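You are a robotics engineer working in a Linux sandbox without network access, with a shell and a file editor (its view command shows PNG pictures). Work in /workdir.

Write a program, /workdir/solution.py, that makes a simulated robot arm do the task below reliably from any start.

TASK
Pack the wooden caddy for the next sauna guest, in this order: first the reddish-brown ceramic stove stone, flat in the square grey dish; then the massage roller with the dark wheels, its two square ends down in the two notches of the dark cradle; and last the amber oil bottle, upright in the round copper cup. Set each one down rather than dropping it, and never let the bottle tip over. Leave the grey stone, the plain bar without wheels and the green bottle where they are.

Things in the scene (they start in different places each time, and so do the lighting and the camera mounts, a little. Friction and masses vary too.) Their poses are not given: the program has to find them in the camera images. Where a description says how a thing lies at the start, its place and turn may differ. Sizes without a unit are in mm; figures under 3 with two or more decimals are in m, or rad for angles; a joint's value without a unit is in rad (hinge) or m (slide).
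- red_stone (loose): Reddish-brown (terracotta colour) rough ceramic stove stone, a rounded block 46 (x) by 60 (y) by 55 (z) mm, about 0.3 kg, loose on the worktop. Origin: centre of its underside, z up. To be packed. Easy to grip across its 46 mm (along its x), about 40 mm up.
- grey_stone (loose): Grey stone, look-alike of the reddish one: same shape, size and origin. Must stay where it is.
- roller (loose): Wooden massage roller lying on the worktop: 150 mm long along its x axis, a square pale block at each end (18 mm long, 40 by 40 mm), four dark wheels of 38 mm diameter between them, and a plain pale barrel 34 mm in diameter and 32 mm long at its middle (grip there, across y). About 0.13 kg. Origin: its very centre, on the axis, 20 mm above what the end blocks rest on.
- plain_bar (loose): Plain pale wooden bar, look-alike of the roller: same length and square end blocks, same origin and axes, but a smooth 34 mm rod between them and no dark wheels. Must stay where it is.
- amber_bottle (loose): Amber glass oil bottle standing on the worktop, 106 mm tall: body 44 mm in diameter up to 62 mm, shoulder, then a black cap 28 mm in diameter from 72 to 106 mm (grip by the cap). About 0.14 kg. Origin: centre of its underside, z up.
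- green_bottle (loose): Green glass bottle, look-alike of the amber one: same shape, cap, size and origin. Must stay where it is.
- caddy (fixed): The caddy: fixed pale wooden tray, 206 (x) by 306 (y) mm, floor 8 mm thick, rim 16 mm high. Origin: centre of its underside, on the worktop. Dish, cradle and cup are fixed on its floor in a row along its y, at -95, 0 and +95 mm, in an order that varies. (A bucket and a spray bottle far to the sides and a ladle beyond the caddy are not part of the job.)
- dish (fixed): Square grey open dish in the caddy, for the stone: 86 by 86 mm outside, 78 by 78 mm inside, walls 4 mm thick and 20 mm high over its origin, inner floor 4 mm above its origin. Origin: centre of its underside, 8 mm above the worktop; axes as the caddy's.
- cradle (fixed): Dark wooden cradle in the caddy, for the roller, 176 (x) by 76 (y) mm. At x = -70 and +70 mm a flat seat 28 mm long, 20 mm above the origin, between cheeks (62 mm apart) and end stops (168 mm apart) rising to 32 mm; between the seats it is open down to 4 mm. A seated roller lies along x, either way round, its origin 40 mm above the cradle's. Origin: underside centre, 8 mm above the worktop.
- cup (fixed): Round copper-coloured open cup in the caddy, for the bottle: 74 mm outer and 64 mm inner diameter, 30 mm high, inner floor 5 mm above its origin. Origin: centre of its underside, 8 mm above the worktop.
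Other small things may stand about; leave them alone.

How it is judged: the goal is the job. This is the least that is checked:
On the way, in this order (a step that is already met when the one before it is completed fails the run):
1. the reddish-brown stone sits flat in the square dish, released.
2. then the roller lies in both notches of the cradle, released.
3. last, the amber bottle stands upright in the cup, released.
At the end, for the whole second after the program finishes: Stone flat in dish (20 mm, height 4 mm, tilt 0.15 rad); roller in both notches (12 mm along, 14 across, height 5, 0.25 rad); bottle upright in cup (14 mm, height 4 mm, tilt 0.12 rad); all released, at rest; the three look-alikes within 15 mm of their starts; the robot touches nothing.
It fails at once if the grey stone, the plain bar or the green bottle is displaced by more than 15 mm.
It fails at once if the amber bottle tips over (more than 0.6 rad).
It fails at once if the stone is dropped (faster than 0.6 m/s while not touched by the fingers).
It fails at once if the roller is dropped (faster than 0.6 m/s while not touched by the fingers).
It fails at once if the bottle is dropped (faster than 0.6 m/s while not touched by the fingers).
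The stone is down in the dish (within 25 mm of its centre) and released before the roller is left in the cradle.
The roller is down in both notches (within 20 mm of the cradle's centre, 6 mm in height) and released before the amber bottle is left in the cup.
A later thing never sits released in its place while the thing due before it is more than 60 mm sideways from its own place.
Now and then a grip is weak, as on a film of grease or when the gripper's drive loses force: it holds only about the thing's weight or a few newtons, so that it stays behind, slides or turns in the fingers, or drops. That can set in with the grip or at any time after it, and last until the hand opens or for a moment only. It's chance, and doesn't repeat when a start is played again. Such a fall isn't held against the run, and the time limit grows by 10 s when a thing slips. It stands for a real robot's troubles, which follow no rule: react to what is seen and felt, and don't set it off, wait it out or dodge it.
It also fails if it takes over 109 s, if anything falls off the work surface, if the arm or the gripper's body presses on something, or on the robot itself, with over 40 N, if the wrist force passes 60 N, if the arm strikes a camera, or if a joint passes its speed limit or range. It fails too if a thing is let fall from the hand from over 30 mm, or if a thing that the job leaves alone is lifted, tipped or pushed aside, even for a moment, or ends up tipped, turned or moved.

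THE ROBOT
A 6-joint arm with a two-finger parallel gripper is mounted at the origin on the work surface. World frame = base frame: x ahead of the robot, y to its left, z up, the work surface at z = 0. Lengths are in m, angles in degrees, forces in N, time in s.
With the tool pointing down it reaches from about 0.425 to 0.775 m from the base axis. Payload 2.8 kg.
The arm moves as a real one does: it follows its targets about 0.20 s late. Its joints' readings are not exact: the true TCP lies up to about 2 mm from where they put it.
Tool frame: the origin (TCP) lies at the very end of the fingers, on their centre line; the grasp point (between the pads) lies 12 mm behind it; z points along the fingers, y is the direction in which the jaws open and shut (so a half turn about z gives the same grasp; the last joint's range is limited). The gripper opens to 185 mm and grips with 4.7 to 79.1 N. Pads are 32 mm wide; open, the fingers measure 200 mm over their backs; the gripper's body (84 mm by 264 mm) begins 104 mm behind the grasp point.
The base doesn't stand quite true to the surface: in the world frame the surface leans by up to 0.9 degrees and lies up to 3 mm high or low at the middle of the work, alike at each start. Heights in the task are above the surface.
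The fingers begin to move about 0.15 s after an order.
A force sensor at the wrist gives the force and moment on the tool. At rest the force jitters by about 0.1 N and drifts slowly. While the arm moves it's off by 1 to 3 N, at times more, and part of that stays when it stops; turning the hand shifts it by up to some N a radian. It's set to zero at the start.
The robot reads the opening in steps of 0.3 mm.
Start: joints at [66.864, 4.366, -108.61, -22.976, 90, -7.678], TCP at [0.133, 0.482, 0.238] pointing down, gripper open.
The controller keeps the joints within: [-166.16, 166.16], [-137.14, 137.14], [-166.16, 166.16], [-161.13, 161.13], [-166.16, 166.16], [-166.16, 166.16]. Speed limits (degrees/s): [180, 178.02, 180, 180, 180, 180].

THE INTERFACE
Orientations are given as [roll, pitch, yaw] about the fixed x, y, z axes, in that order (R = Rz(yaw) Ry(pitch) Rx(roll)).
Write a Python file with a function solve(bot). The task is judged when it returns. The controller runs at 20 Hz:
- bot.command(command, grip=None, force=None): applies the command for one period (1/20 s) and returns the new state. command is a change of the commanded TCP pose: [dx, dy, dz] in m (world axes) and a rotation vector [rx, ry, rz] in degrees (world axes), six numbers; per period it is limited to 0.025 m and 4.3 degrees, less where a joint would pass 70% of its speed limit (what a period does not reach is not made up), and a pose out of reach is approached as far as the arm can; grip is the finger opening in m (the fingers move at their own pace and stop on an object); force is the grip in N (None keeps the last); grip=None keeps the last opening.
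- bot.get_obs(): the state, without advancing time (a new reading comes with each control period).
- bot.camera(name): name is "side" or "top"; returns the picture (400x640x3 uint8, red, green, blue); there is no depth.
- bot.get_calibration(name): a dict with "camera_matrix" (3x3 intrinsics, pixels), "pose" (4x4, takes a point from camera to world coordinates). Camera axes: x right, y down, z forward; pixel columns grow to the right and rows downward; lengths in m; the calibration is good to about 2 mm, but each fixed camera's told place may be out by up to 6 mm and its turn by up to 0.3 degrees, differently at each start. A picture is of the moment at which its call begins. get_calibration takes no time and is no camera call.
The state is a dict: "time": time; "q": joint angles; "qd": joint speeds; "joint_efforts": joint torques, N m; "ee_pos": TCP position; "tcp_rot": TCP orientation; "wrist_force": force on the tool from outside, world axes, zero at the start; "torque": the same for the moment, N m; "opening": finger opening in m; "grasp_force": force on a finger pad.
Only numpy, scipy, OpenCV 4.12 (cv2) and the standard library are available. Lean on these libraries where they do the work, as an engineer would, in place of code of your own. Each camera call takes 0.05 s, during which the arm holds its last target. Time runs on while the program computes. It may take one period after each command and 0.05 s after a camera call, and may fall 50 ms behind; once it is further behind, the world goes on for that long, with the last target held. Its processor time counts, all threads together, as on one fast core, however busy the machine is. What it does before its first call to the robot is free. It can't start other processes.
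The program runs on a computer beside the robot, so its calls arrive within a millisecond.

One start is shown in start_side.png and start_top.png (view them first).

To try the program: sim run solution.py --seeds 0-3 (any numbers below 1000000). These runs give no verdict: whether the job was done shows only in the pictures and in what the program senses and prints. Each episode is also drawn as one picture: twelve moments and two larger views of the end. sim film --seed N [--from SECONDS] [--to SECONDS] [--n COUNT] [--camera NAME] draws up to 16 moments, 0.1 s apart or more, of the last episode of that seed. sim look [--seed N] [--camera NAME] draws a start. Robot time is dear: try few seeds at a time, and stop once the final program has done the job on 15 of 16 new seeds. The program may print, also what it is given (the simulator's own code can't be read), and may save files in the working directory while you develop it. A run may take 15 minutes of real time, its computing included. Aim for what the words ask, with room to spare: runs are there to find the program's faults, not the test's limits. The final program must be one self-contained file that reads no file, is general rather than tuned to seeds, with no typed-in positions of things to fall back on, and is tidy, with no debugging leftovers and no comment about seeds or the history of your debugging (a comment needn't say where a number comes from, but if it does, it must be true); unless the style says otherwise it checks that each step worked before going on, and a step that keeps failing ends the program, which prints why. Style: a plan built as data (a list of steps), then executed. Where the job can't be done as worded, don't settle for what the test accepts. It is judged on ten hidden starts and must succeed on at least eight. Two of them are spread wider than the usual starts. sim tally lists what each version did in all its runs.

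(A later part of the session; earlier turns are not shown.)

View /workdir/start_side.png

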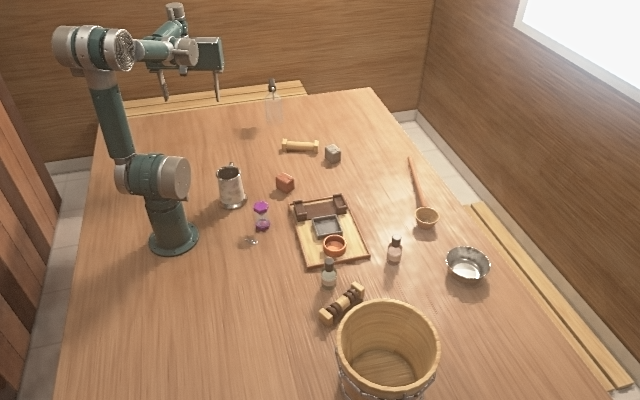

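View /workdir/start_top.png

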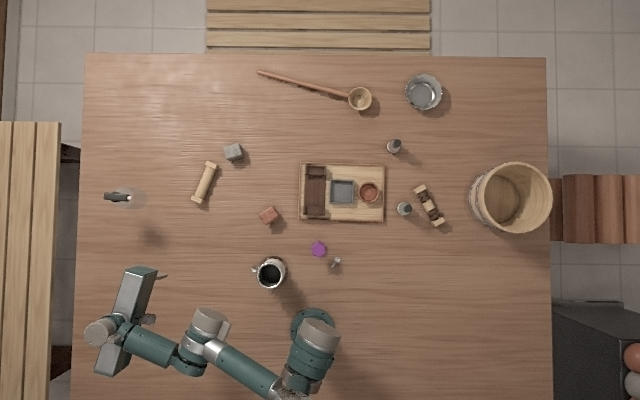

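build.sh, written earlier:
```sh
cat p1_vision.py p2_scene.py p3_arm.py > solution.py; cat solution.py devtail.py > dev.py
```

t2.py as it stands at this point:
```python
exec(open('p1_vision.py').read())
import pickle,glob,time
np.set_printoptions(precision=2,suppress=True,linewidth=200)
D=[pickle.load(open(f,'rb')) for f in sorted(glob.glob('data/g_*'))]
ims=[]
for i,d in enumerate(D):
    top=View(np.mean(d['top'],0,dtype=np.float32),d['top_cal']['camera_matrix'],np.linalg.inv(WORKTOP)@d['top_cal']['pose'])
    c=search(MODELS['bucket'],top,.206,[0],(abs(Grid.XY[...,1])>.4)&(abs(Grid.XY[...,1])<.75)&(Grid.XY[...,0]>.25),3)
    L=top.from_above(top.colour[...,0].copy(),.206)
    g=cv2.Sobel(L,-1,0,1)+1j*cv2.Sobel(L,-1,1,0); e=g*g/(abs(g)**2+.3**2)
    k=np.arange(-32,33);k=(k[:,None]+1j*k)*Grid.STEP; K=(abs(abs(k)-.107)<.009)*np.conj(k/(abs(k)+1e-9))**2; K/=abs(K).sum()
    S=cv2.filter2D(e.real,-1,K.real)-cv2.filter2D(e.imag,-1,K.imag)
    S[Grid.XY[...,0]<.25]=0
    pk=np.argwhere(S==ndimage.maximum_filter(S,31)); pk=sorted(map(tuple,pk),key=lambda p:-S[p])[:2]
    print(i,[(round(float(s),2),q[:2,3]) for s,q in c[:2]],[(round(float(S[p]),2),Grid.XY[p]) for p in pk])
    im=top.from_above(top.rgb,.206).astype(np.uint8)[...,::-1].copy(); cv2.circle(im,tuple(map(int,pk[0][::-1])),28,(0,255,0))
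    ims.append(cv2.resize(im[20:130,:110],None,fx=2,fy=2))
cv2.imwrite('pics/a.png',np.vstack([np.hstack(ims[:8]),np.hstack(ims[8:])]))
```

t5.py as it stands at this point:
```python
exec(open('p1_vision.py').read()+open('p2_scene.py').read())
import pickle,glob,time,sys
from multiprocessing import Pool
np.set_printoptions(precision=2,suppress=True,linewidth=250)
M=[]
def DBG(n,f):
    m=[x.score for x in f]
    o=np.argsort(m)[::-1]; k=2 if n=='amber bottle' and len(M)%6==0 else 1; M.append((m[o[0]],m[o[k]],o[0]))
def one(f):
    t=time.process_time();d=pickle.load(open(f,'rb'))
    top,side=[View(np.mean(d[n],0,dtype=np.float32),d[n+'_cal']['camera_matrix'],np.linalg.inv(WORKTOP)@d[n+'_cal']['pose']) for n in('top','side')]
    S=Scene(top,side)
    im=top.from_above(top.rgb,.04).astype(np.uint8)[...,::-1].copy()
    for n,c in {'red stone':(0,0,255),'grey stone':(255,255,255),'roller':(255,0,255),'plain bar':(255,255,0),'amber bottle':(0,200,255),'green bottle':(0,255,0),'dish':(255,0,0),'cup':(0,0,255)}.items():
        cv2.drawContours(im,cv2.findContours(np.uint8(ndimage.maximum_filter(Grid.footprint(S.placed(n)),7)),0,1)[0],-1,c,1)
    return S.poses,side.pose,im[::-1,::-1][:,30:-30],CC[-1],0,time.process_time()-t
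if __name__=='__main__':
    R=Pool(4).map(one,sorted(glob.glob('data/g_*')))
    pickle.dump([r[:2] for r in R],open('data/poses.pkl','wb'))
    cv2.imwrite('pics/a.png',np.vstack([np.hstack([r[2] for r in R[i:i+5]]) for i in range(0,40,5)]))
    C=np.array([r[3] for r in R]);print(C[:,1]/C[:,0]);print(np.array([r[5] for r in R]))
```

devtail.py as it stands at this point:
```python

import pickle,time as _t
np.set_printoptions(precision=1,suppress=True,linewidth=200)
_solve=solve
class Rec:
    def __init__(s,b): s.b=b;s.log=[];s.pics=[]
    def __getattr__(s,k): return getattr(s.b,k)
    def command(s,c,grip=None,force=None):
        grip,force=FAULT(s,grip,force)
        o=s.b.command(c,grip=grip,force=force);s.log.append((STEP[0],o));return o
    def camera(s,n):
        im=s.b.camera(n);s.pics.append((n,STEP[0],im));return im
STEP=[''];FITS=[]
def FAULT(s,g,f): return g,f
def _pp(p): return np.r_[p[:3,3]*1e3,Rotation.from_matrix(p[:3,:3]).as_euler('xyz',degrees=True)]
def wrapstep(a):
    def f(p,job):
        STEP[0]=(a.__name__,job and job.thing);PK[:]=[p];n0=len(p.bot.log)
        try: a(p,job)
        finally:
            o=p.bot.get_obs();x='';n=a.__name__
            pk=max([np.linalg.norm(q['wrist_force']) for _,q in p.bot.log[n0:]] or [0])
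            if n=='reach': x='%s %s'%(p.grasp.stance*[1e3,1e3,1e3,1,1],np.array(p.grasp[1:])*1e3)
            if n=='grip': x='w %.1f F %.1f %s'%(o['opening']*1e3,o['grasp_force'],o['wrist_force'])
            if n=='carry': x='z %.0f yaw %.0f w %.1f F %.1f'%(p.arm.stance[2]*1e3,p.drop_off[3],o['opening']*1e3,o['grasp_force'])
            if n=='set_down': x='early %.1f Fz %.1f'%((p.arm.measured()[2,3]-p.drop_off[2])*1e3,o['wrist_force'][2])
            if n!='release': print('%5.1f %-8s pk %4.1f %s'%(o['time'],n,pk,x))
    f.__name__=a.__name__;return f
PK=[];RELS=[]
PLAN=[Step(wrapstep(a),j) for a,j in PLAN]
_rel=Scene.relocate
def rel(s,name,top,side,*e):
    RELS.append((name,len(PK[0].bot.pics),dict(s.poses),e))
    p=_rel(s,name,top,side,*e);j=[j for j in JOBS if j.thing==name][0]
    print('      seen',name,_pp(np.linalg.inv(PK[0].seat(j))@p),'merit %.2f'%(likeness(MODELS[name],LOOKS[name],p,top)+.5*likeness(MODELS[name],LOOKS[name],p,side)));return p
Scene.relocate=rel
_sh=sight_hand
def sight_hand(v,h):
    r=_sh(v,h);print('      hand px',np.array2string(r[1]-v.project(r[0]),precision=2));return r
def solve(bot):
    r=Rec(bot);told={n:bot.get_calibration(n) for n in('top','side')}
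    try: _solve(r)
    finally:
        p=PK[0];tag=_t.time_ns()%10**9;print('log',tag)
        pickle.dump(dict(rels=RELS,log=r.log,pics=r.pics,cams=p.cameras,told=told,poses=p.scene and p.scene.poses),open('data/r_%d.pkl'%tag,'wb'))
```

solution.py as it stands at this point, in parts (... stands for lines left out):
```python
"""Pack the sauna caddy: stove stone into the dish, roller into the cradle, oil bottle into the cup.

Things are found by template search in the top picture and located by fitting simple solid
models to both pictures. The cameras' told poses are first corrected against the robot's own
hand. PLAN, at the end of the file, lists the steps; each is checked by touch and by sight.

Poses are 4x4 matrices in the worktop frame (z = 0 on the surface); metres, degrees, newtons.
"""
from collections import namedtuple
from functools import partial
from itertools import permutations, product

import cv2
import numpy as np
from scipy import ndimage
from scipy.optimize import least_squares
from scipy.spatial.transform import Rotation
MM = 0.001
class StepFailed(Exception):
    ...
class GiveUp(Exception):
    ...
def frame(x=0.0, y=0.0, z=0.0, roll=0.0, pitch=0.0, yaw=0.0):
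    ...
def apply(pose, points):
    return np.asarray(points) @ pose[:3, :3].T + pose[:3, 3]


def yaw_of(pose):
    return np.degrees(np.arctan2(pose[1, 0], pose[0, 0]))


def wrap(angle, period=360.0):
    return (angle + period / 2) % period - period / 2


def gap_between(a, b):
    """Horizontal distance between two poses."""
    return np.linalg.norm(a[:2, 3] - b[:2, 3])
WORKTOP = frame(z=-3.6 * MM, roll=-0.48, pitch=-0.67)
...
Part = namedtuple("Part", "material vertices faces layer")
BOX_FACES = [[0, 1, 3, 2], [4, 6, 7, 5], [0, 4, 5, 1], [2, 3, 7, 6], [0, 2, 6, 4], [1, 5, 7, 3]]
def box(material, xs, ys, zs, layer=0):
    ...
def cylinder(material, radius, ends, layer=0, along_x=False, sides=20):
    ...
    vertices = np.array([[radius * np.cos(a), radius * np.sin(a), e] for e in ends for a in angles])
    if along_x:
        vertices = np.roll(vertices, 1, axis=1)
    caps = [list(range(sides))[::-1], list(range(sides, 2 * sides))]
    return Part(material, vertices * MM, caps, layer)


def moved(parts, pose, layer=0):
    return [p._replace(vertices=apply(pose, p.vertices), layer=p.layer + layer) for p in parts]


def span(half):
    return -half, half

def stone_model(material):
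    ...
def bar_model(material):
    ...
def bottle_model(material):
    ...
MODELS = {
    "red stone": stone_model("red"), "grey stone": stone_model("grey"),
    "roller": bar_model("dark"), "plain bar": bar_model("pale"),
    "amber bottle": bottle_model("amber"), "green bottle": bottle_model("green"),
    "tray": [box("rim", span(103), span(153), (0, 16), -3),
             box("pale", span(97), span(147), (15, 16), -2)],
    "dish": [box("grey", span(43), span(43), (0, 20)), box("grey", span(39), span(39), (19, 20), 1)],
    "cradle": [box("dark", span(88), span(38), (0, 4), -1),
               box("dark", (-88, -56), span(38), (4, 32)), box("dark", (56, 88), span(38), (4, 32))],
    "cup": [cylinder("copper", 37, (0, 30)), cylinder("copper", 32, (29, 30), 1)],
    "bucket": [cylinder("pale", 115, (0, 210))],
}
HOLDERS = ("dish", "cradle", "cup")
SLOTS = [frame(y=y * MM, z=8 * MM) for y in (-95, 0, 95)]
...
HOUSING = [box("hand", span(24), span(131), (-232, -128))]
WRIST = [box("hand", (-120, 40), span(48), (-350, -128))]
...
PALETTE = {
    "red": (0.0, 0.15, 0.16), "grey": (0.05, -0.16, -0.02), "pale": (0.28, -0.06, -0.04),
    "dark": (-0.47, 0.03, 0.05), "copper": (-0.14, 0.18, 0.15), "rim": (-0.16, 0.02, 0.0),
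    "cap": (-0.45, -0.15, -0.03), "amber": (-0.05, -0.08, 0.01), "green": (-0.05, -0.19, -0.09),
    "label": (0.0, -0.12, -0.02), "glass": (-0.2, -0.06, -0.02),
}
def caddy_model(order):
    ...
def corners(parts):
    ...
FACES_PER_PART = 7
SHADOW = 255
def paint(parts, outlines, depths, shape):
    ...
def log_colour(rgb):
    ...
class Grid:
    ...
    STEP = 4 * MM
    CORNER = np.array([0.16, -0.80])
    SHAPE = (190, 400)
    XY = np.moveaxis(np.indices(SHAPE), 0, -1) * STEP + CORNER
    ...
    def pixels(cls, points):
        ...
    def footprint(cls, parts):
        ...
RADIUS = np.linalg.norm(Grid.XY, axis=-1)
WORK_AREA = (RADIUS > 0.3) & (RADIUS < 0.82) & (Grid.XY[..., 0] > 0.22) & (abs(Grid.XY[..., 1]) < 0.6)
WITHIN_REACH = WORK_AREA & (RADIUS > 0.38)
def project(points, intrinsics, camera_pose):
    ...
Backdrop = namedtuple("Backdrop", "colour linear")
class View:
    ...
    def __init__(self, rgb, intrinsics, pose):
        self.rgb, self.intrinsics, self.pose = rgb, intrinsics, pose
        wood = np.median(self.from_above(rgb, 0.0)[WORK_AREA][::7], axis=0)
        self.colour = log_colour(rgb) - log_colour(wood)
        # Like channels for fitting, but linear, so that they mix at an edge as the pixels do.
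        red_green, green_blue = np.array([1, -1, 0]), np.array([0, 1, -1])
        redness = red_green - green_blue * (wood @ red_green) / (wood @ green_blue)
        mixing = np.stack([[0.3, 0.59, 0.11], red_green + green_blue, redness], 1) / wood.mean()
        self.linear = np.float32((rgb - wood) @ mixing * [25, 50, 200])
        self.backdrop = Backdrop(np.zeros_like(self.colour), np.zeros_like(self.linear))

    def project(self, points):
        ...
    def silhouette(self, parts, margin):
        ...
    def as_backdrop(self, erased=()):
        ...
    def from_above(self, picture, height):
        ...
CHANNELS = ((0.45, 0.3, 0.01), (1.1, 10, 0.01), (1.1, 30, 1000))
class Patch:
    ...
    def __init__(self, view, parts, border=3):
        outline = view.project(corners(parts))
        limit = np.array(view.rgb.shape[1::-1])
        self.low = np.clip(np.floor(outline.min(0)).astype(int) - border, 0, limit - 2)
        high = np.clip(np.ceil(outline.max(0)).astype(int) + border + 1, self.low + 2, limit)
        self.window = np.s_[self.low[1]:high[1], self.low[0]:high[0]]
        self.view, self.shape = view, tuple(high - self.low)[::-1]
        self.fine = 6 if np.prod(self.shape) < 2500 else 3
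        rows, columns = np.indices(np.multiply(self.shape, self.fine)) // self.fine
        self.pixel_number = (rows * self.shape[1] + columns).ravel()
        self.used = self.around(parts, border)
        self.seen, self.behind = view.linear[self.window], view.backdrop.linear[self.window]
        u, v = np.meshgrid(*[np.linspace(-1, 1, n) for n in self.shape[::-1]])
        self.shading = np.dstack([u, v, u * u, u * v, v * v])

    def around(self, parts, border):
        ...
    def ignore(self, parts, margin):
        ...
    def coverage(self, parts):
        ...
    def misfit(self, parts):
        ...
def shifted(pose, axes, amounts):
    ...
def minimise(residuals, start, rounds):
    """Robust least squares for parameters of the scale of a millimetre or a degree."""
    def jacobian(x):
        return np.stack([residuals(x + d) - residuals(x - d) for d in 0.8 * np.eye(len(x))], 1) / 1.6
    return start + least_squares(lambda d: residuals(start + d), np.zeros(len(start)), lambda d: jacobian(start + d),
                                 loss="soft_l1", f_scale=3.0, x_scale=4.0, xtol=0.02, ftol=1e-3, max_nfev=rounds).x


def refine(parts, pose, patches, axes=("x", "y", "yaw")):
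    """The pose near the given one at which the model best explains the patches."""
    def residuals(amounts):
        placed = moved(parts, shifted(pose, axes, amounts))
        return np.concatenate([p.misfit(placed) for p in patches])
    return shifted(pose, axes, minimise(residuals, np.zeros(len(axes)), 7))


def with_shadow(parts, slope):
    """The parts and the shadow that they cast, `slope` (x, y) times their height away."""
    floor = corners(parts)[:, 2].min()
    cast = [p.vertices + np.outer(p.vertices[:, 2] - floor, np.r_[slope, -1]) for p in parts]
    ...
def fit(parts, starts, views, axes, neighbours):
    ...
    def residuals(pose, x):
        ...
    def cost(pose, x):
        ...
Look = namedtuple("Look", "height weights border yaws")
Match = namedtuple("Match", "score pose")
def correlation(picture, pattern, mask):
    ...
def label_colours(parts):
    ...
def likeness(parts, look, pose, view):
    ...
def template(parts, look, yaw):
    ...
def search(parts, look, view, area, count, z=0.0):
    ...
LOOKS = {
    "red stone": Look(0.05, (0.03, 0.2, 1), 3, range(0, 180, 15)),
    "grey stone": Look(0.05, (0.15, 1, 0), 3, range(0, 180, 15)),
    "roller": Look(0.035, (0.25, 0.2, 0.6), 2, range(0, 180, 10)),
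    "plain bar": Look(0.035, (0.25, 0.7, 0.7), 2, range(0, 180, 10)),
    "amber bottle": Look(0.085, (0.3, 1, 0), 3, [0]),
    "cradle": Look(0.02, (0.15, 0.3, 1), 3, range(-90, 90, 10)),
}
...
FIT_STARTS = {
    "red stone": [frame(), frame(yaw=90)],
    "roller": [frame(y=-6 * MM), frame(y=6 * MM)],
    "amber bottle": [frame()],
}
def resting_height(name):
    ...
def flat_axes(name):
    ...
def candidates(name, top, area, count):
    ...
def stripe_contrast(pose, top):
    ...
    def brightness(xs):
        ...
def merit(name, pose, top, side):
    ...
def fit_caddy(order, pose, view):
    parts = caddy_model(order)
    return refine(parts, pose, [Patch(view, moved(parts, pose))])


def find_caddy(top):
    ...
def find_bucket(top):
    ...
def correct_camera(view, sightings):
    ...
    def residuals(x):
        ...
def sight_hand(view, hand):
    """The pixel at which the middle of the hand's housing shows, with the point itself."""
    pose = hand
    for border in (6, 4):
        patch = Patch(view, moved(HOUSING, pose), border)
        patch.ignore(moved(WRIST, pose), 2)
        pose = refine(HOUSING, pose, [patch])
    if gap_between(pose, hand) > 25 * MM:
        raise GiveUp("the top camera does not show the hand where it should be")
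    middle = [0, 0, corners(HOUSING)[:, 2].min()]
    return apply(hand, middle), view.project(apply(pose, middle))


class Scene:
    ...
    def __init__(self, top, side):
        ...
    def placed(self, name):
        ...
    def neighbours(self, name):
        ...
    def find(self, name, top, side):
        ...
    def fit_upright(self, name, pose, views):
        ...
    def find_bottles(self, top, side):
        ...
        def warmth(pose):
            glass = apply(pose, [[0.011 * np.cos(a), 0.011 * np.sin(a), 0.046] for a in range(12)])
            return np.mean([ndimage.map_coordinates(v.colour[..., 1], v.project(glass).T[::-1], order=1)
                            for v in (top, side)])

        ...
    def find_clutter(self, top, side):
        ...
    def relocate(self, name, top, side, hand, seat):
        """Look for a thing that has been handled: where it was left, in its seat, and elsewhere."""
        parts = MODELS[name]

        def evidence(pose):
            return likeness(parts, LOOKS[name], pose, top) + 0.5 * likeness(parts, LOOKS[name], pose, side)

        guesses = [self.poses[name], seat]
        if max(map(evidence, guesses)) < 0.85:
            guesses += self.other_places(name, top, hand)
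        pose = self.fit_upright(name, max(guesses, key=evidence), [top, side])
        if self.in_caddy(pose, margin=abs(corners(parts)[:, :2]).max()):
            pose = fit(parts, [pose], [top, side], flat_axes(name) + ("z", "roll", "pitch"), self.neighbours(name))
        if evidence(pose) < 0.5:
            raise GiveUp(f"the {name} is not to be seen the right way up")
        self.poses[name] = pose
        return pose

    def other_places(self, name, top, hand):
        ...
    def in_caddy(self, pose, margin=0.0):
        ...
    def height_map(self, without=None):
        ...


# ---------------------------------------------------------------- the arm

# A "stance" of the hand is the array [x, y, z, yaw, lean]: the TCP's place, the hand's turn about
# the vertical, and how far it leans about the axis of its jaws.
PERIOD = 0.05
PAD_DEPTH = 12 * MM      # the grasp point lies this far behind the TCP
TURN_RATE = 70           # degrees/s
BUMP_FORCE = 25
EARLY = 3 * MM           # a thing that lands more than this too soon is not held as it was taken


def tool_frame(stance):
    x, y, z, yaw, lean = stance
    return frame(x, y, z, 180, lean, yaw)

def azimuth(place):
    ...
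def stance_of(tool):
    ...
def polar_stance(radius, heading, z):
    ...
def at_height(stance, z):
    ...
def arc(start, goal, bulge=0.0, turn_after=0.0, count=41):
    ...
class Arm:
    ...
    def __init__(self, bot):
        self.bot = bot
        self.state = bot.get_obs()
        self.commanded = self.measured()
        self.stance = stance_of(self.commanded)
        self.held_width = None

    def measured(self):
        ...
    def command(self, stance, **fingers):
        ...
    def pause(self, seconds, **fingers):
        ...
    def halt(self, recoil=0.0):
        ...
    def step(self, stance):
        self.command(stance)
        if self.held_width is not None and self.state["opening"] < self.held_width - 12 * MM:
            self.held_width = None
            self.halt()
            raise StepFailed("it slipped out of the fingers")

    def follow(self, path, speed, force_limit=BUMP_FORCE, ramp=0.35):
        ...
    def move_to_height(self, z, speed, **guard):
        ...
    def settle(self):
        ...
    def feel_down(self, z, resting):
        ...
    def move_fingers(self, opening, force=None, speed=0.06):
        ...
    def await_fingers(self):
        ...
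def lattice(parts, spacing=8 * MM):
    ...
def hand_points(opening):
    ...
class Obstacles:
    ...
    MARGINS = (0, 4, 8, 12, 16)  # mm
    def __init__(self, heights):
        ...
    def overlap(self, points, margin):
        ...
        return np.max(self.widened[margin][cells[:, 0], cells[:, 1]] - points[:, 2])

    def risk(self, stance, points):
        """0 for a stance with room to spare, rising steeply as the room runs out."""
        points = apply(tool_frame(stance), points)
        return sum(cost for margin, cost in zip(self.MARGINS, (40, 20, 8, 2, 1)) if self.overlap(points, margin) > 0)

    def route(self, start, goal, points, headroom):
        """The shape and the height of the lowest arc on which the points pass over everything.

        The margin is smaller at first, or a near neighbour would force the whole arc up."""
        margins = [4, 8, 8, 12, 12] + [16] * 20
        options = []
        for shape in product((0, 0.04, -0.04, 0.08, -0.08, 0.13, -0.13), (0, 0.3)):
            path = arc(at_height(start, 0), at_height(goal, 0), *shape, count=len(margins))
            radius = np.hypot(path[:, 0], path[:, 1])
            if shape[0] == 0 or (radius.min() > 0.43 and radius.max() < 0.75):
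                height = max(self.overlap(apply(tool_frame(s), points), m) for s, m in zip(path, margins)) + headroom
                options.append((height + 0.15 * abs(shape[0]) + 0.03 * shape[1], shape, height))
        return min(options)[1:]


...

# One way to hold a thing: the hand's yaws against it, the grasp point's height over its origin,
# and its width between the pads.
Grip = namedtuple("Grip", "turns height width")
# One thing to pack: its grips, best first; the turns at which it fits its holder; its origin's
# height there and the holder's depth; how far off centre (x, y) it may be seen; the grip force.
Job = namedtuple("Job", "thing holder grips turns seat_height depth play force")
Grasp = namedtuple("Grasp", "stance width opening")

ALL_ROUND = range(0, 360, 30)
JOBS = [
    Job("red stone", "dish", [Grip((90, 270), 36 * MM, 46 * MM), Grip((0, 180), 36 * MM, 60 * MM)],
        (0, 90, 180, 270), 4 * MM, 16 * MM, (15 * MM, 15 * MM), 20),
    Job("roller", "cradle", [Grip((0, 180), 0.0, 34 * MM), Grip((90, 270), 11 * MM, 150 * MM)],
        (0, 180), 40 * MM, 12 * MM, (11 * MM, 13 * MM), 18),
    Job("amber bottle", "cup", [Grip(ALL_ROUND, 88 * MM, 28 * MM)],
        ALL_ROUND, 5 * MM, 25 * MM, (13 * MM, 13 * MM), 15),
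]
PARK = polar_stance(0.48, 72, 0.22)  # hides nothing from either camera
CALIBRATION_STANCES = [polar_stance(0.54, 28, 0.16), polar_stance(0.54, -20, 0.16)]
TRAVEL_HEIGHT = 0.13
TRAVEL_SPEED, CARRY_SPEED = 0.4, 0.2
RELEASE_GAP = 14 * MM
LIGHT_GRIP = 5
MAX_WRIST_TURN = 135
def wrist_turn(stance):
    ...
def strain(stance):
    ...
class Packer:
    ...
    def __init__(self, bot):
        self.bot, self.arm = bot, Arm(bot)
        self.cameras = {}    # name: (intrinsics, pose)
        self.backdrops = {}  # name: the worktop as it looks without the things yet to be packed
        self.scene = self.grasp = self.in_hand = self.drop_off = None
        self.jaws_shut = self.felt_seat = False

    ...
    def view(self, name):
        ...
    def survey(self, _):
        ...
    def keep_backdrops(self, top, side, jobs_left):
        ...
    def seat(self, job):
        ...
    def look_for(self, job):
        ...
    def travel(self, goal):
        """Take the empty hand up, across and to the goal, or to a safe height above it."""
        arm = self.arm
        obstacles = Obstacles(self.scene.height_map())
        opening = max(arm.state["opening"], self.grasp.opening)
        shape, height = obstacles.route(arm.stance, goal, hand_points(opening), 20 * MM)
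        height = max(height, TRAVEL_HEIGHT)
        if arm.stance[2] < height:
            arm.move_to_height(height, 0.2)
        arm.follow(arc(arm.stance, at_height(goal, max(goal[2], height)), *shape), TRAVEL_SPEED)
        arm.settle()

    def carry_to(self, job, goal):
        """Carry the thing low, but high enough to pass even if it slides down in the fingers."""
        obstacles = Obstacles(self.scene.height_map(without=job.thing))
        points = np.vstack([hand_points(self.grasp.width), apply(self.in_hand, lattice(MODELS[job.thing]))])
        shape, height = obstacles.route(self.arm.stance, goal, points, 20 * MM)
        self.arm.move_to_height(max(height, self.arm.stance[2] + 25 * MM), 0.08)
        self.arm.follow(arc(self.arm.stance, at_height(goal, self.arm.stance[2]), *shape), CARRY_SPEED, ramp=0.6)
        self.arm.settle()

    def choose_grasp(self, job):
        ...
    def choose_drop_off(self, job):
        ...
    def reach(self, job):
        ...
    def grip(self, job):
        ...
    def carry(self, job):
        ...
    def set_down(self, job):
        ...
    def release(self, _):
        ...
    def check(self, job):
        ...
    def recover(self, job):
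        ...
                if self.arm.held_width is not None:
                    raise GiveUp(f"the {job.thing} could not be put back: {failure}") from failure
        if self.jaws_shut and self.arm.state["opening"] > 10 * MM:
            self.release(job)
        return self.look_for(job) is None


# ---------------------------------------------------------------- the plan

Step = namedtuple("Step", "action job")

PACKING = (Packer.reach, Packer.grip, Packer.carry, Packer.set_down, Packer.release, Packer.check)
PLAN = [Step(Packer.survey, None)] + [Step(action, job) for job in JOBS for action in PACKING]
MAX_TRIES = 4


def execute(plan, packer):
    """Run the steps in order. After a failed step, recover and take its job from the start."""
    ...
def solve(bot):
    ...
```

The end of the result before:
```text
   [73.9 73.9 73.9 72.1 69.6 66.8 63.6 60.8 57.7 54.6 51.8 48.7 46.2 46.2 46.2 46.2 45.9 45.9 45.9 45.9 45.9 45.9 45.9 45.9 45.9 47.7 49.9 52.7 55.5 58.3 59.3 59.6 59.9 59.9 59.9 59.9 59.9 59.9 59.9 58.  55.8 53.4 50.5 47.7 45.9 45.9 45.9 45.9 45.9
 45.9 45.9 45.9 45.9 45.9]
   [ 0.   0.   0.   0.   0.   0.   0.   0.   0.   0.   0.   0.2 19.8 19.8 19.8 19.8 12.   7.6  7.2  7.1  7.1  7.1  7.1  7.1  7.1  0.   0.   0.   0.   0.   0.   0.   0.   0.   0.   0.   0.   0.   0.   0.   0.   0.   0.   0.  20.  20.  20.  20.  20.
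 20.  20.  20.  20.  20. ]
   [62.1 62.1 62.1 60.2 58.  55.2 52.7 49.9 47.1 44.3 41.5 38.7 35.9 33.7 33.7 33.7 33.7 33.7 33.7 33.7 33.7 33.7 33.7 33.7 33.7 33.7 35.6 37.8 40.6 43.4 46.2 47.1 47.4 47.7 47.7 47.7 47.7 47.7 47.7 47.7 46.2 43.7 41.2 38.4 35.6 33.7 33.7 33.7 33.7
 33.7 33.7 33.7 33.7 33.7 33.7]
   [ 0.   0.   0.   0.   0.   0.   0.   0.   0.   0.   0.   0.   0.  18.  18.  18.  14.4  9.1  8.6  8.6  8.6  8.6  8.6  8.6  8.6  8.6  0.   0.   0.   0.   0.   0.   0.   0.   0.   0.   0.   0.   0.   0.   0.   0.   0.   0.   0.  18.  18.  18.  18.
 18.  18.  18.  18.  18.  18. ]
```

```bash
cd /workdir; python3 - <<'E'
s=open('p1_vision.py').read()
s=s.replace("def moved(parts, pose, layer=0):\n    return [p._replace(vertices=apply(pose, p.vertices), layer=p.layer + layer) for p in parts]","def moved(parts, pose):\n    return [p._replace(vertices=apply(pose, p.vertices)) for p in parts]")
s=s.replace("def wrap(angle, period=360.0):\n    return (angle + period / 2) % period - period / 2","def wrap(angle):\n    return (angle + 180) % 360 - 180")
s=s.replace('''def refine(parts, pose, patches, axes=("x", "y", "yaw")):
    """The pose near the given one at which the model best explains the patches."""
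    def residuals(amounts):
        placed = moved(parts, shifted(pose, axes, amounts))
        return np.concatenate([p.misfit(placed) for p in patches])
    return shifted(pose, axes, minimise(residuals, np.zeros(len(axes)), 7))
''','''def refine(parts, pose, patch):
    """The pose, shifted and turned in its own plane, at which a large model best explains the patch."""
    axes = ("x", "y", "yaw")
    amounts = minimise(lambda x: patch.misfit(moved(parts, shifted(pose, axes, x))), np.zeros(3), 7)
    return shifted(pose, axes, amounts)
''')
s=s.replace("# Like channels for fitting, but linear, so that they mix at an edge as the pixels do.","# Similar channels for fitting, but linear, so that they mix at an edge as the pixels do.")
s=s.replace('''        self.fine = 6 if np.prod(self.shape) < 2500 else 3\n''','''        self.fine = 6 if np.prod(self.shape) < 2500 else 3  # rendering is this much finer than the pixels\n''')
s=s.replace("Poses are 4x4 matrices in the worktop frame (z = 0 on the surface); metres, degrees, newtons.","Poses are 4x4 matrices in the worktop frame (z = 0 on the surface). Units are metres, degrees and\nnewtons, except that the solid models are written in millimetres.")
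open('p1_vision.py','w').write(s)
s=open('p2_scene.py').read()
s=s.replace("refine(parts, pose, [Patch(view, moved(parts, pose))])","refine(parts, pose, Patch(view, moved(parts, pose)))").replace("pose, [patch])","pose, patch)").replace("evidence(pose) < 0.5","evidence(pose) < 0.68")
s=s.replace('''"""The pixel at which the middle of the hand's housing shows, with the point itself."""''','''"""The middle of the top of the hand's housing, and the pixel at which it shows."""''')
s=s.replace("glass = apply(pose, [[0.011 * np.cos(a), 0.011 * np.sin(a), 0.046] for a in range(12)])","glass = apply(pose, cylinder(\"glass\", 11, [46]).vertices)")
open('p2_scene.py','w').write(s)
s=open('p3_arm.py').read()
a=s.index("    def carry_to(");b=s.index("# ---------------------------------------------------------------- the plan")
s=s[:a]+'''    def lift_for(self, job, goal):
        """Lift the thing no higher than the way to the goal needs, and return that way.

        The headroom lets it pass even if it slides down in the fingers."""
        obstacles = Obstacles(self.scene.height_map(without=job.thing))
        cargo = apply(self.grasp.in_hand, lattice(MODELS[job.thing]))
        shape, height = obstacles.route(self.arm.stance, goal, np.vstack([hand_points(self.grasp.width), cargo]))
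        self.arm.move_to_height(max(height, self.arm.stance[2] + 25 * MM), 0.08)
        return arc(self.arm.stance, at_height(goal, self.arm.stance[2]), *shape)

    def choose_grasp(self, job):
        """The grasp with the most room around the hand; plain, upright ones are preferred."""
        obstacles = Obstacles(self.scene.height_map(without=job.thing))
        options = []
        for (rank, grip), (spare, cramped) in product(enumerate(job.grips), ((28 * MM, 0), (18 * MM, 4))):
            points = hand_points(grip.width + spare)
            for turn, lean in product(grip.turns, (0, -10, 10, -20, 20)):
                pads = frame(z=grip.height, roll=180, pitch=lean, yaw=turn)
                stance = stance_of(tool_frame(stance_of(self.scene.poses[job.thing] @ pads)) @ FINGERTIPS)
                if wrist_turn(stance) < MAX_WRIST_TURN:
                    cost = obstacles.risk(stance, points) + strain(stance)
                    cost += 6 * rank + cramped + 0.4 * abs(lean) + 0.01 * wrist_turn(stance)
                    in_hand = np.linalg.inv(pads @ FINGERTIPS)
                    options.append((cost, Grasp(stance, grip.width, grip.width + spare, in_hand)))
        return min(options, key=lambda option: option[0])[1]

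    def choose_drop_off(self, job):
        """The stance that seats the held thing with the most room and the least turning."""
        obstacles = Obstacles(self.scene.height_map(without=job.thing))
        points, tool = hand_points(self.grasp.width + RELEASE_GAP), np.linalg.inv(self.grasp.in_hand)
        stances = [stance_of(self.seat(job) @ frame(yaw=turn) @ tool) for turn in job.turns]
        return min((s for s in stances if wrist_turn(s) < MAX_WRIST_TURN),
                   key=lambda s: obstacles.risk(s, points) + strain(s) + 0.02 * abs(s[3] - self.arm.stance[3]))

    def grip_is_firm(self, job):
        return self.arm.state["grasp_force"] > 0.7 * job.force

    # ---- the steps of a job

    def reach(self, job):
        self.grasp = self.choose_grasp(job)
        self.jaws_shut = self.felt_seat = False
        self.arm.pause(PERIOD, grip=self.grasp.opening)
        self.travel(self.grasp.stance)
        self.arm.await_fingers()
        thing_top = corners(self.scene.placed(job.thing))[:, 2].max()
        hemmed_in = self.scene.in_caddy(self.scene.poses[job.thing], margin=20 * MM)
        self.arm.move_to_height(thing_top + 10 * MM, 0.15, force_limit=15)
        self.arm.move_to_height(self.grasp.stance[2], 0.015 if hemmed_in else 0.035, force_limit=8)
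        self.arm.pause(0.2)

    def grip(self, job):
        """Close on the thing; take a fresh grip if the pads report too little force."""
        arm, width = self.arm, self.grasp.width
        for _ in range(3):
            self.jaws_shut = True
            arm.move_fingers(width - 8 * MM, job.force)
            arm.pause(0.2, grip=0.0)
            if abs(arm.state["opening"] - width) > 6 * MM:
                raise StepFailed(f"the fingers closed to {arm.state['opening'] / MM:.0f} mm, not {width / MM:.0f} mm")
            if self.grip_is_firm(job):
                arm.held_width = arm.state["opening"]
                return
            print(f"{job.thing}: the grip is weak; taking a fresh one")
            self.release(job)
        raise StepFailed("the grip stays weak")

    def lift(self, job):
        self.drop_off = self.choose_drop_off(job)
        self.way = self.lift_for(job, self.drop_off)
        if not self.grip_is_firm(job):
            raise StepFailed("the grip has gone weak")

    def carry(self, _):
        self.arm.follow(self.way, CARRY_SPEED, ramp=0.6)
        self.arm.settle()

    def set_down(self, job):
        """A thing met early has slid or turned in the fingers, or else stands on the holder's rim."""
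        resting = self.arm.state["wrist_force"][2]
        early = self.arm.feel_down(self.drop_off[2], resting)
        if "bottle" in job.thing and early > job.depth - 4 * MM:
            raise StepFailed(f"it stopped at the height of the {job.holder}'s rim")
        if early > EARLY:  # in a light grip it can swivel until it lies flat
            self.arm.pause(0.4, force=LIGHT_GRIP)
            early = self.arm.feel_down(self.drop_off[2], resting)
        self.felt_seat = early <= EARLY
        self.scene.poses[job.thing] = tool_frame(self.drop_off) @ self.grasp.in_hand

    def release(self, _):
        self.arm.held_width, self.jaws_shut = None, False
        opening = min(self.arm.state["opening"] + RELEASE_GAP, 0.184)
        self.arm.move_fingers(opening)
        if self.arm.state["opening"] < opening - 3 * MM:
            raise StepFailed("the fingers did not open")

    def check(self, job):
        fault = self.look_for(job)
        if fault:
            raise StepFailed(fault)

    # ---- after a failed step

    def put_back(self, job):
        """Set whatever is in the hand down where it was taken from."""
        self.arm.held_width = self.arm.state["opening"]
        if np.linalg.norm(self.arm.stance[:2] - self.grasp.stance[:2]) > 6 * MM:
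            self.way = self.lift_for(job, self.grasp.stance)
            self.carry(job)
        self.arm.feel_down(self.grasp.stance[2], self.arm.state["wrist_force"][2])
        self.release(job)

    def recover(self, job):
        """Empty the hand safely and look again. Returns whether the thing is packed after all."""
        if np.allclose(self.arm.stance[:2], PARK[:2]):  # nothing has been touched since the last look
            return False
        self.arm.await_fingers()
        if self.jaws_shut and self.arm.state["opening"] > 10 * MM:
            try:
                self.put_back(job)
            except StepFailed as failure:
                if self.arm.held_width is not None:
                    raise GiveUp(f"the {job.thing} could not be put back: {failure}") from failure
        return self.look_for(job) is None


'''+s[b:]
s=s.replace('Grasp = namedtuple("Grasp", "stance width opening")','''# A chosen grasp: the hand's stance, the thing's width, the opening to come with, and the thing's
# pose in the tool frame once the pads have squared it.
Grasp = namedtuple("Grasp", "stance width opening in_hand")''')
s=s.replace("PAD_DEPTH = 12 * MM      # the grasp point lies this far behind the TCP\n","FINGERTIPS = frame(z=12 * MM)  # the TCP, seen from the grasp point\n").replace("TURN_RATE = 70           # degrees/s","TURN_RATE = 70  # degrees/s").replace("EARLY = 3 * MM           # a","EARLY = 3 * MM  # a")
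s=s.replace("points, headroom):","points, headroom=20 * MM):").replace("hand_points(opening), 20 * MM)","hand_points(opening))")
s=s.replace("self.scene = self.grasp = self.in_hand = self.drop_off = None","self.scene = self.grasp = self.drop_off = self.way = None")
s=s.replace("PACKING = (Packer.reach, Packer.grip, Packer.carry,","PACKING = (Packer.reach, Packer.grip, Packer.lift, Packer.carry,")
s=s.replace("        self.held_width = None\n\n","        self.held_width = None  # the opening at which a thing is held, while one is\n\n",1)
open('p3_arm.py','w').write(s)
s=open('devtail.py').read().replace("p.grasp[1:])","p.grasp[1:3])").replace("if n!='release'","if n not in('release','lift')").replace(";print('      hand px',np.array2string(r[1]-v.project(r[0]),precision=2))","")
open('devtail.py','w').write(s)
E
sh build.sh; awk 'length>120' solution.py; python3 -m pyflakes solution.py 2>&1 | head; sed -n '/-- the arm/,/def lift_for/p;/-- the plan/,$p' solution.py
(cat dev.py; cat <<'E'
_st={}
def FAULT(s,g,f):
    if STEP[0][0]=='lift':
        n=_st[STEP[0]]=_st.get(STEP[0],0)+1
        if n==4 and STEP[0][1]!='roller': return g,5
    return g,f
E
) > fault2.py;  sim run fault2.py --seeds 14
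```

```text
# ---------------------------------------------------------------- the arm

# A "stance" of the hand is the array [x, y, z, yaw, lean]: the TCP's place, the hand's turn about
# the vertical, and how far it leans about the axis of its jaws.
PERIOD = 0.05
FINGERTIPS = frame(z=12 * MM)  # the TCP, seen from the grasp point
TURN_RATE = 70  # degrees/s
BUMP_FORCE = 25
EARLY = 3 * MM  # a thing that lands more than this too soon is not held as it was taken


def tool_frame(stance):
    x, y, z, yaw, lean = stance
    return frame(x, y, z, 180, lean, yaw)


def azimuth(place):
    return np.degrees(np.arctan2(place[1], place[0]))


def stance_of(tool):
    """The stance nearest to a tool pose, with its yaw within half a turn of the arm's own."""
    heading = azimuth(tool[:3, 3])
    return np.r_[tool[:3, 3], heading + wrap(yaw_of(tool) - heading), -np.degrees(np.arcsin(tool[2, 0]))]


def polar_stance(radius, heading, z):
    """A stance with the hand's housing square to the forearm."""
    return np.array([radius * np.cos(np.radians(heading)), radius * np.sin(np.radians(heading)), z, heading - 7, 0])


def at_height(stance, z):
    return np.r_[stance[:2], z, stance[3:]]


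def arc(start, goal, bulge=0.0, turn_after=0.0, count=41):
    """Stances from start to goal, swinging about the base and bowed outward by `bulge`.

    The hand begins to turn after the share `turn_after` of the way."""
    u = np.linspace(0, 1, count)
    path = start + u[:, None] * (goal - start)
    path[:, 3] = np.interp(u, (turn_after, 1), (start[3], goal[3]))
    radius = np.interp(u, (0, 1), (np.hypot(*start[:2]), np.hypot(*goal[:2]))) + bulge * np.sin(np.pi * u)
    heading = np.radians(np.interp(u, (0, 1), (azimuth(start), azimuth(goal))))
    path[:, 0], path[:, 1] = radius * np.cos(heading), radius * np.sin(heading)
    return path


class Arm:
    """Smooth, force-guarded motion, with a watch on whatever is in the hand."""

    def __init__(self, bot):
        self.bot = bot
        self.state = bot.get_obs()
        self.commanded = self.measured()
        self.stance = stance_of(self.commanded)
        self.held_width = None  # the opening at which a thing is held, while one is

    def measured(self):
        return np.linalg.inv(WORKTOP) @ frame(*self.state["ee_pos"], *self.state["tcp_rot"])

    def command(self, stance, **fingers):
        old, new = WORKTOP @ self.commanded, WORKTOP @ tool_frame(stance)
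        turn = Rotation.from_matrix(new[:3, :3] @ old[:3, :3].T).as_rotvec(degrees=True)
        self.state = self.bot.command(np.r_[new[:3, 3] - old[:3, 3], turn], **fingers)
        self.stance, self.commanded = stance, tool_frame(stance)

    def pause(self, seconds, **fingers):
        for _ in range(round(seconds / PERIOD)):
            self.command(self.stance, **fingers)

    def halt(self, recoil=0.0):
        """Stop where the hand is, or `recoil` short of it, taking back the motion yet to be made."""
        lag = self.stance[:3] - self.measured()[:3, 3]
        length = max(np.linalg.norm(lag), 1e-9)
        self.command(self.stance - np.r_[lag / length * min(length + recoil, 22 * MM), 0, 0])
        self.pause(0.25)

    def step(self, stance):
        self.command(stance)
        if self.held_width is not None and self.state["opening"] < self.held_width - 12 * MM:
            self.held_width = None
            self.halt()
            raise StepFailed("it slipped out of the fingers")

    def follow(self, path, speed, force_limit=BUMP_FORCE, ramp=0.35):
        """Run through a path of stances, easing in and out; stop if the hand meets something."""
        strides = abs(np.diff(path, axis=0))
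        cruise = len(strides) * max(np.linalg.norm(strides[:, :3], axis=1).max() / speed,
                                    strides[:, 3:].sum(1).max() / TURN_RATE)
        easing = np.hanning(round(ramp / PERIOD) + 2)[1:-1]
        pace = np.convolve(np.ones(int(cruise / PERIOD) + 1), easing)
        resting = self.state["wrist_force"]
        for u in np.cumsum(pace) / pace.sum() * len(strides):
            self.step(np.array([np.interp(u, range(len(path)), column) for column in path.T]))
            if np.linalg.norm(self.state["wrist_force"] - resting) > force_limit:
                self.halt(recoil=3 * MM)
                raise StepFailed("the hand ran into something")

    def move_to_height(self, z, speed, **guard):
        self.follow(np.array([self.stance, at_height(self.stance, z)]), speed, **guard)

    def settle(self):
        """In free space: let the arm come to rest, then make up what it fell short by."""
        for _ in range(20):
            self.step(self.stance)
            if abs(self.state["qd"]).max() < 1.0:
                break
        self.commanded = self.measured()
        shortfall = np.linalg.norm(self.commanded[:3, 3] - self.stance[:3])
        if shortfall > 15 * MM:
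            self.stance = stance_of(self.commanded)
            raise StepFailed("the arm cannot reach there")
        self.step(self.stance)

    def feel_down(self, z, resting):
        """Lower the hand until it is stopped, expecting that at z. Returns how much higher it is.

        `resting` is the vertical force with the hand free. Above z, only a firm push counts."""
        while self.stance[2] > z - 4 * MM:
            speed = np.clip(2.5 * (self.stance[2] - z), 7 * MM, 25 * MM)
            self.step(at_height(self.stance, self.stance[2] - speed * PERIOD))
            early = self.measured()[2, 3] > z + EARLY
            if self.state["wrist_force"][2] - resting > (9 if early else 3.5):
                break
        self.halt()
        return self.measured()[2, 3] - z

    def move_fingers(self, opening, force=None, speed=0.06):
        """Move the fingers gently toward an opening, until they get there or are stopped."""
        start = self.state["opening"]
        for width in np.linspace(start, opening, int(abs(opening - start) / speed / PERIOD) + 2)[1:]:
            self.command(self.stance, grip=width, force=force)
        self.await_fingers()

    def await_fingers(self):
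        for _ in range(12):
            before = self.state["opening"]
            self.pause(0.15)
            if abs(self.state["opening"] - before) < 0.5 * MM:
                return


# ---------------------------------------------------------------- keeping clear of things

def lattice(parts, spacing=8 * MM):
    """Points filling the boxes that bound the parts."""
    grids = []
    for part in parts:
        low, high = part.vertices.min(0), part.vertices.max(0)
        counts = np.ceil((high - low) / (spacing * np.array([1, 1, 3]))).astype(int) + 1
        grids.append(np.stack(np.meshgrid(*map(np.linspace, low, high, counts)), -1).reshape(-1, 3))
    return np.vstack(grids)


def hand_points(opening):
    """The room taken by housing, camera bracket, wrist and fingers, in the tool frame."""
    half = opening / MM / 2
    return lattice([box("hand", span(30), span(138), (-232, -116)), box("hand", (-66, 0), span(24), (-160, -116)),
                    box("hand", span(42), span(42), (-280, -232)),
                    box("hand", span(16), (half, half + 9), (-116, 0)),
                    box("hand", span(16), (-half - 9, -half), (-116, 0))])


class Obstacles:
    """A height map, and the same with everything made wider by each of several margins."""
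    MARGINS = (0, 4, 8, 12, 16)  # mm

    def __init__(self, heights):
        heights = np.float32(np.where(heights > 0, heights + 4 * MM, 0))
        self.widened = {}
        for margin in self.MARGINS:
            size = 2 * round(margin * MM / Grid.STEP) + 1
            self.widened[margin] = cv2.dilate(heights, cv2.getStructuringElement(cv2.MORPH_ELLIPSE, (size, size)))

    def overlap(self, points, margin):
        """How far the points would have to be raised to be clear."""
        cells = np.clip(np.round(Grid.pixels(points)).astype(int)[:, ::-1], 0, np.subtract(Grid.SHAPE, 1))
        return np.max(self.widened[margin][cells[:, 0], cells[:, 1]] - points[:, 2])

    def risk(self, stance, points):
        """0 for a stance with room to spare, rising steeply as the room runs out."""
        points = apply(tool_frame(stance), points)
        return sum(cost for margin, cost in zip(self.MARGINS, (40, 20, 8, 2, 1)) if self.overlap(points, margin) > 0)

    def route(self, start, goal, points, headroom=20 * MM):
        """The shape and the height of the lowest arc on which the points pass over everything.

        The margin is smaller at first, or a near neighbour would force the whole arc up."""
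        margins = [4, 8, 8, 12, 12] + [16] * 20
        options = []
        for shape in product((0, 0.04, -0.04, 0.08, -0.08, 0.13, -0.13), (0, 0.3)):
            path = arc(at_height(start, 0), at_height(goal, 0), *shape, count=len(margins))
            radius = np.hypot(path[:, 0], path[:, 1])
            if shape[0] == 0 or (radius.min() > 0.43 and radius.max() < 0.75):
                height = max(self.overlap(apply(tool_frame(s), points), m) for s, m in zip(path, margins)) + headroom
                options.append((height + 0.15 * abs(shape[0]) + 0.03 * shape[1], shape, height))
        return min(options)[1:]


# ---------------------------------------------------------------- the job

# One way to hold a thing: the hand's yaws against it, the grasp point's height over its origin,
# and its width between the pads.
Grip = namedtuple("Grip", "turns height width")
# One thing to pack: its grips, best first; the turns at which it fits its holder; its origin's
# height there and the holder's depth; how far off centre (x, y) it may be seen; the grip force.
Job = namedtuple("Job", "thing holder grips turns seat_height depth play force")
# A chosen grasp: the hand's stance, the thing's width, the opening to come with, and the thing's
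# pose in the tool frame once the pads have squared it.
Grasp = namedtuple("Grasp", "stance width opening in_hand")

ALL_ROUND = range(0, 360, 30)
JOBS = [
    Job("red stone", "dish", [Grip((90, 270), 36 * MM, 46 * MM), Grip((0, 180), 36 * MM, 60 * MM)],
        (0, 90, 180, 270), 4 * MM, 16 * MM, (15 * MM, 15 * MM), 20),
    Job("roller", "cradle", [Grip((0, 180), 0.0, 34 * MM), Grip((90, 270), 11 * MM, 150 * MM)],
        (0, 180), 40 * MM, 12 * MM, (11 * MM, 13 * MM), 18),
    Job("amber bottle", "cup", [Grip(ALL_ROUND, 88 * MM, 28 * MM)],
        ALL_ROUND, 5 * MM, 25 * MM, (13 * MM, 13 * MM), 15),
]

PARK = polar_stance(0.48, 72, 0.22)  # hides nothing from either camera
CALIBRATION_STANCES = [polar_stance(0.54, 28, 0.16), polar_stance(0.54, -20, 0.16)]
TRAVEL_HEIGHT = 0.13
TRAVEL_SPEED, CARRY_SPEED = 0.4, 0.2
RELEASE_GAP = 14 * MM
LIGHT_GRIP = 5
MAX_WRIST_TURN = 135


def wrist_turn(stance):
    return abs(stance[3] - azimuth(stance))


def strain(stance):
    """The cost of a stance that takes the wrist to the inner or outer end of its reach."""
    radius = np.hypot(*apply(tool_frame(stance), [0, 0, -0.28])[:2])
    return max(0, 0.42 - radius, radius - 0.77) / MM


class Packer:
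    """The steps that plans are made of. Each one raises StepFailed if it did not work."""

    def __init__(self, bot):
        self.bot, self.arm = bot, Arm(bot)
        self.cameras = {}    # name: (intrinsics, pose)
        self.backdrops = {}  # name: the worktop as it looks without the things yet to be packed
        self.scene = self.grasp = self.drop_off = self.way = None
        self.jaws_shut = self.felt_seat = False

    # ---- looking

    def view(self, name):
        rgb = np.mean([self.bot.camera(name) for _ in range(2)], axis=0, dtype=np.float32)
        view = View(rgb, *self.cameras[name])
        view.backdrop = self.backdrops.get(name, view.backdrop)
        return view

    def survey(self, _):
        """Picture the worktop, correct the top camera against the hand, and find everything."""
        for name in ("top", "side"):
            told = self.bot.get_calibration(name)
            self.cameras[name] = told["camera_matrix"], np.linalg.inv(WORKTOP) @ told["pose"]
        top, side = self.view("top"), self.view("side")
        sightings = []
        for stance in CALIBRATION_STANCES:
            self.arm.follow(arc(self.arm.stance, stance), TRAVEL_SPEED)
            self.arm.settle()
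            self.arm.pause(0.15)
            with_hand = self.view("top")
            with_hand.backdrop = top.as_backdrop()
            sightings.append(sight_hand(with_hand, self.arm.measured()))
        top.pose = correct_camera(top, sightings)
        self.scene = Scene(top, side)
        self.cameras = {"top": (top.intrinsics, top.pose), "side": (side.intrinsics, side.pose)}
        self.keep_backdrops(top, side, JOBS)

    def keep_backdrops(self, top, side, jobs_left):
        unpacked = [self.scene.placed(job.thing) for job in jobs_left]
        self.backdrops = {"top": top.as_backdrop(unpacked), "side": side.as_backdrop(unpacked)}

    def seat(self, job):
        return self.scene.poses[job.holder] @ frame(z=job.seat_height)

    def look_for(self, job):
        """From the parked stance, find the thing again. Returns what is wrong with its seating."""
        self.travel(PARK)
        top, side, seat = self.view("top"), self.view("side"), self.seat(job)
        pose = self.scene.relocate(job.thing, top, side, self.arm.measured(), seat)
        offset = np.linalg.inv(seat) @ pose
        if np.any(abs(offset[:2, 3]) > job.play):
            return f"it is {gap_between(offset, np.eye(4)) / MM:.0f} mm from the middle of the {job.holder}"
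        # Touch judges height better than sight does, so after a good landing sight is given more play.
        vertices = corners(MODELS[job.thing])
        underside = vertices[vertices[:, 2] < vertices[:, 2].min() + 0.5 * MM]
        if np.max(apply(offset, underside)[:, 2] - underside[:, 2]) > job.depth * (1.0 if self.felt_seat else 0.6):
            return f"it does not lie flat in the {job.holder}"
        self.keep_backdrops(top, side, JOBS[JOBS.index(job) + 1:])
        return None

    # ---- moving

    def travel(self, goal):
        """Take the empty hand up, across and to the goal, or to a safe height above it."""
        arm = self.arm
        obstacles = Obstacles(self.scene.height_map())
        opening = max(arm.state["opening"], self.grasp.opening)
        shape, height = obstacles.route(arm.stance, goal, hand_points(opening))
        height = max(height, TRAVEL_HEIGHT)
        if arm.stance[2] < height:
            arm.move_to_height(height, 0.2)
        arm.follow(arc(arm.stance, at_height(goal, max(goal[2], height)), *shape), TRAVEL_SPEED)
        arm.settle()

    def lift_for(self, job, goal):
# ---------------------------------------------------------------- the plan

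Step = namedtuple("Step", "action job")

PACKING = (Packer.reach, Packer.grip, Packer.lift, Packer.carry, Packer.set_down, Packer.release, Packer.check)
PLAN = [Step(Packer.survey, None)] + [Step(action, job) for job in JOBS for action in PACKING]
MAX_TRIES = 4


def execute(plan, packer):
    """Run the steps in order. After a failed step, recover and take its job from the start."""
    index, failures = 0, {}
    while index < len(plan):
        action, job = plan[index]
        try:
            action(packer, job)
            index += 1
        except StepFailed as failure:
            if job is None:
                raise GiveUp(f"{action.__name__} failed: {failure}") from failure
            print(f"{job.thing}: {action.__name__} failed: {failure}")
            failures[job.thing] = failures.get(job.thing, 0) + 1
            own_steps = [i for i, step in enumerate(plan) if step.job is job]
            if packer.recover(job):
                index = own_steps[-1] + 1
            elif failures[job.thing] < MAX_TRIES:
                index = own_steps[0]
            else:
                raise GiveUp(f"the {job.thing} is not packed after {MAX_TRIES} tries") from failure


def solve(bot):
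    try:
        execute(PLAN, Packer(bot))
        print("Done: stone, roller and bottle were each seen in their place.")
    except (GiveUp, StepFailed) as reason:
        print(f"Stopped: {reason}")
seed 14: ran (95.75 s, 6.35 s of it while the program computed)
  peaks (forces smoothed over 0.04 s; joint_speed as a share of its limit): {'wrist_N': 11.94, 'joint_speed': 0.43}
  printed:
      8.3 survey   pk  3.2 
     12.6 reach    pk  2.5 [ 655.5 -125.2   24.   -90.3   -0. ] [46. 74.]
     13.7 grip     pk  2.2 w 45.9 F 20.0 [0.1 1.8 0.9]
    red stone: lift failed: the grip has gone weak
          seen red stone [ 149.1 -242.1  -12.     0.     0.    -4.9] merit 1.15
     30.8 reach    pk  3.1 [ 656.9 -125.8   24.   -90.8   -0. ] [46. 74.]
     31.9 grip     pk  1.9 w 45.9 F 19.9 [-0.5  0.8  0.9]
     35.5 carry    pk  3.3 z 88 yaw -86 w 45.9 F 19.9
     38.6 set_down pk  6.4 early -0.3 Fz 4.9
          seen red stone [ 0.4  6.3  0.8  5.9 -2.6  3.9] merit 1.14
     43.8 check    pk  2.2 
     48.6 reach    pk  2.5 [406.1 495.8   8.   97.6  -0. ] [34. 62.]
     49.7 grip     pk  0.5 w 33.7 F 18.0 [ 0.2 -0.1 -0.1]
     56.0 carry    pk  2.6 z 102 yaw 4 w 33.7 F 18.0
     59.8 set_down pk  9.5 early -1.2 Fz 7.5
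          seen roller [ 4.3 -2.8  2.   2.   0.1 -0. ] merit 1.03
     64.5 check    pk  2.7 
     68.6 reach    pk  2.9 [506.2 353.4  76.   30.    0. ] [28. 56.]
    amber bottle: the grip is weak; taking a fresh one
     71.3 grip     pk  1.3 w 27.8 F 15.0 [ 0.1 -0.2 -0.1]
    amber bottle: lift failed: the grip has gone weak
          seen amber bottle [ 36.2 152.7 -13.    0.    0.   -4.2] merit 0.75
     83.7 reach    pk  2.5 [508.8 354.5  76.   30.   -0. ] [28. 56.]
     84.8 grip     pk  0.6 w 27.8 F 15.0 [-0.1 -0.   0.1]
     87.6 carry    pk  2.0 z 138 yaw 34 w 27.8 F 15.0
     90.7 set_down pk  8.0 early -0.6 Fz 7.4
          seen amber bottle [ 0.1 -3.9  0.6  0.1 -1.9  0. ] merit 1.04
     94.4 check    pk  2.6 
    Done: stone, roller and bottle were each seen in their place.
    log 920585634
seed 14 drawn, picture: /workdir/pics/film_61_14.png
1 run
```

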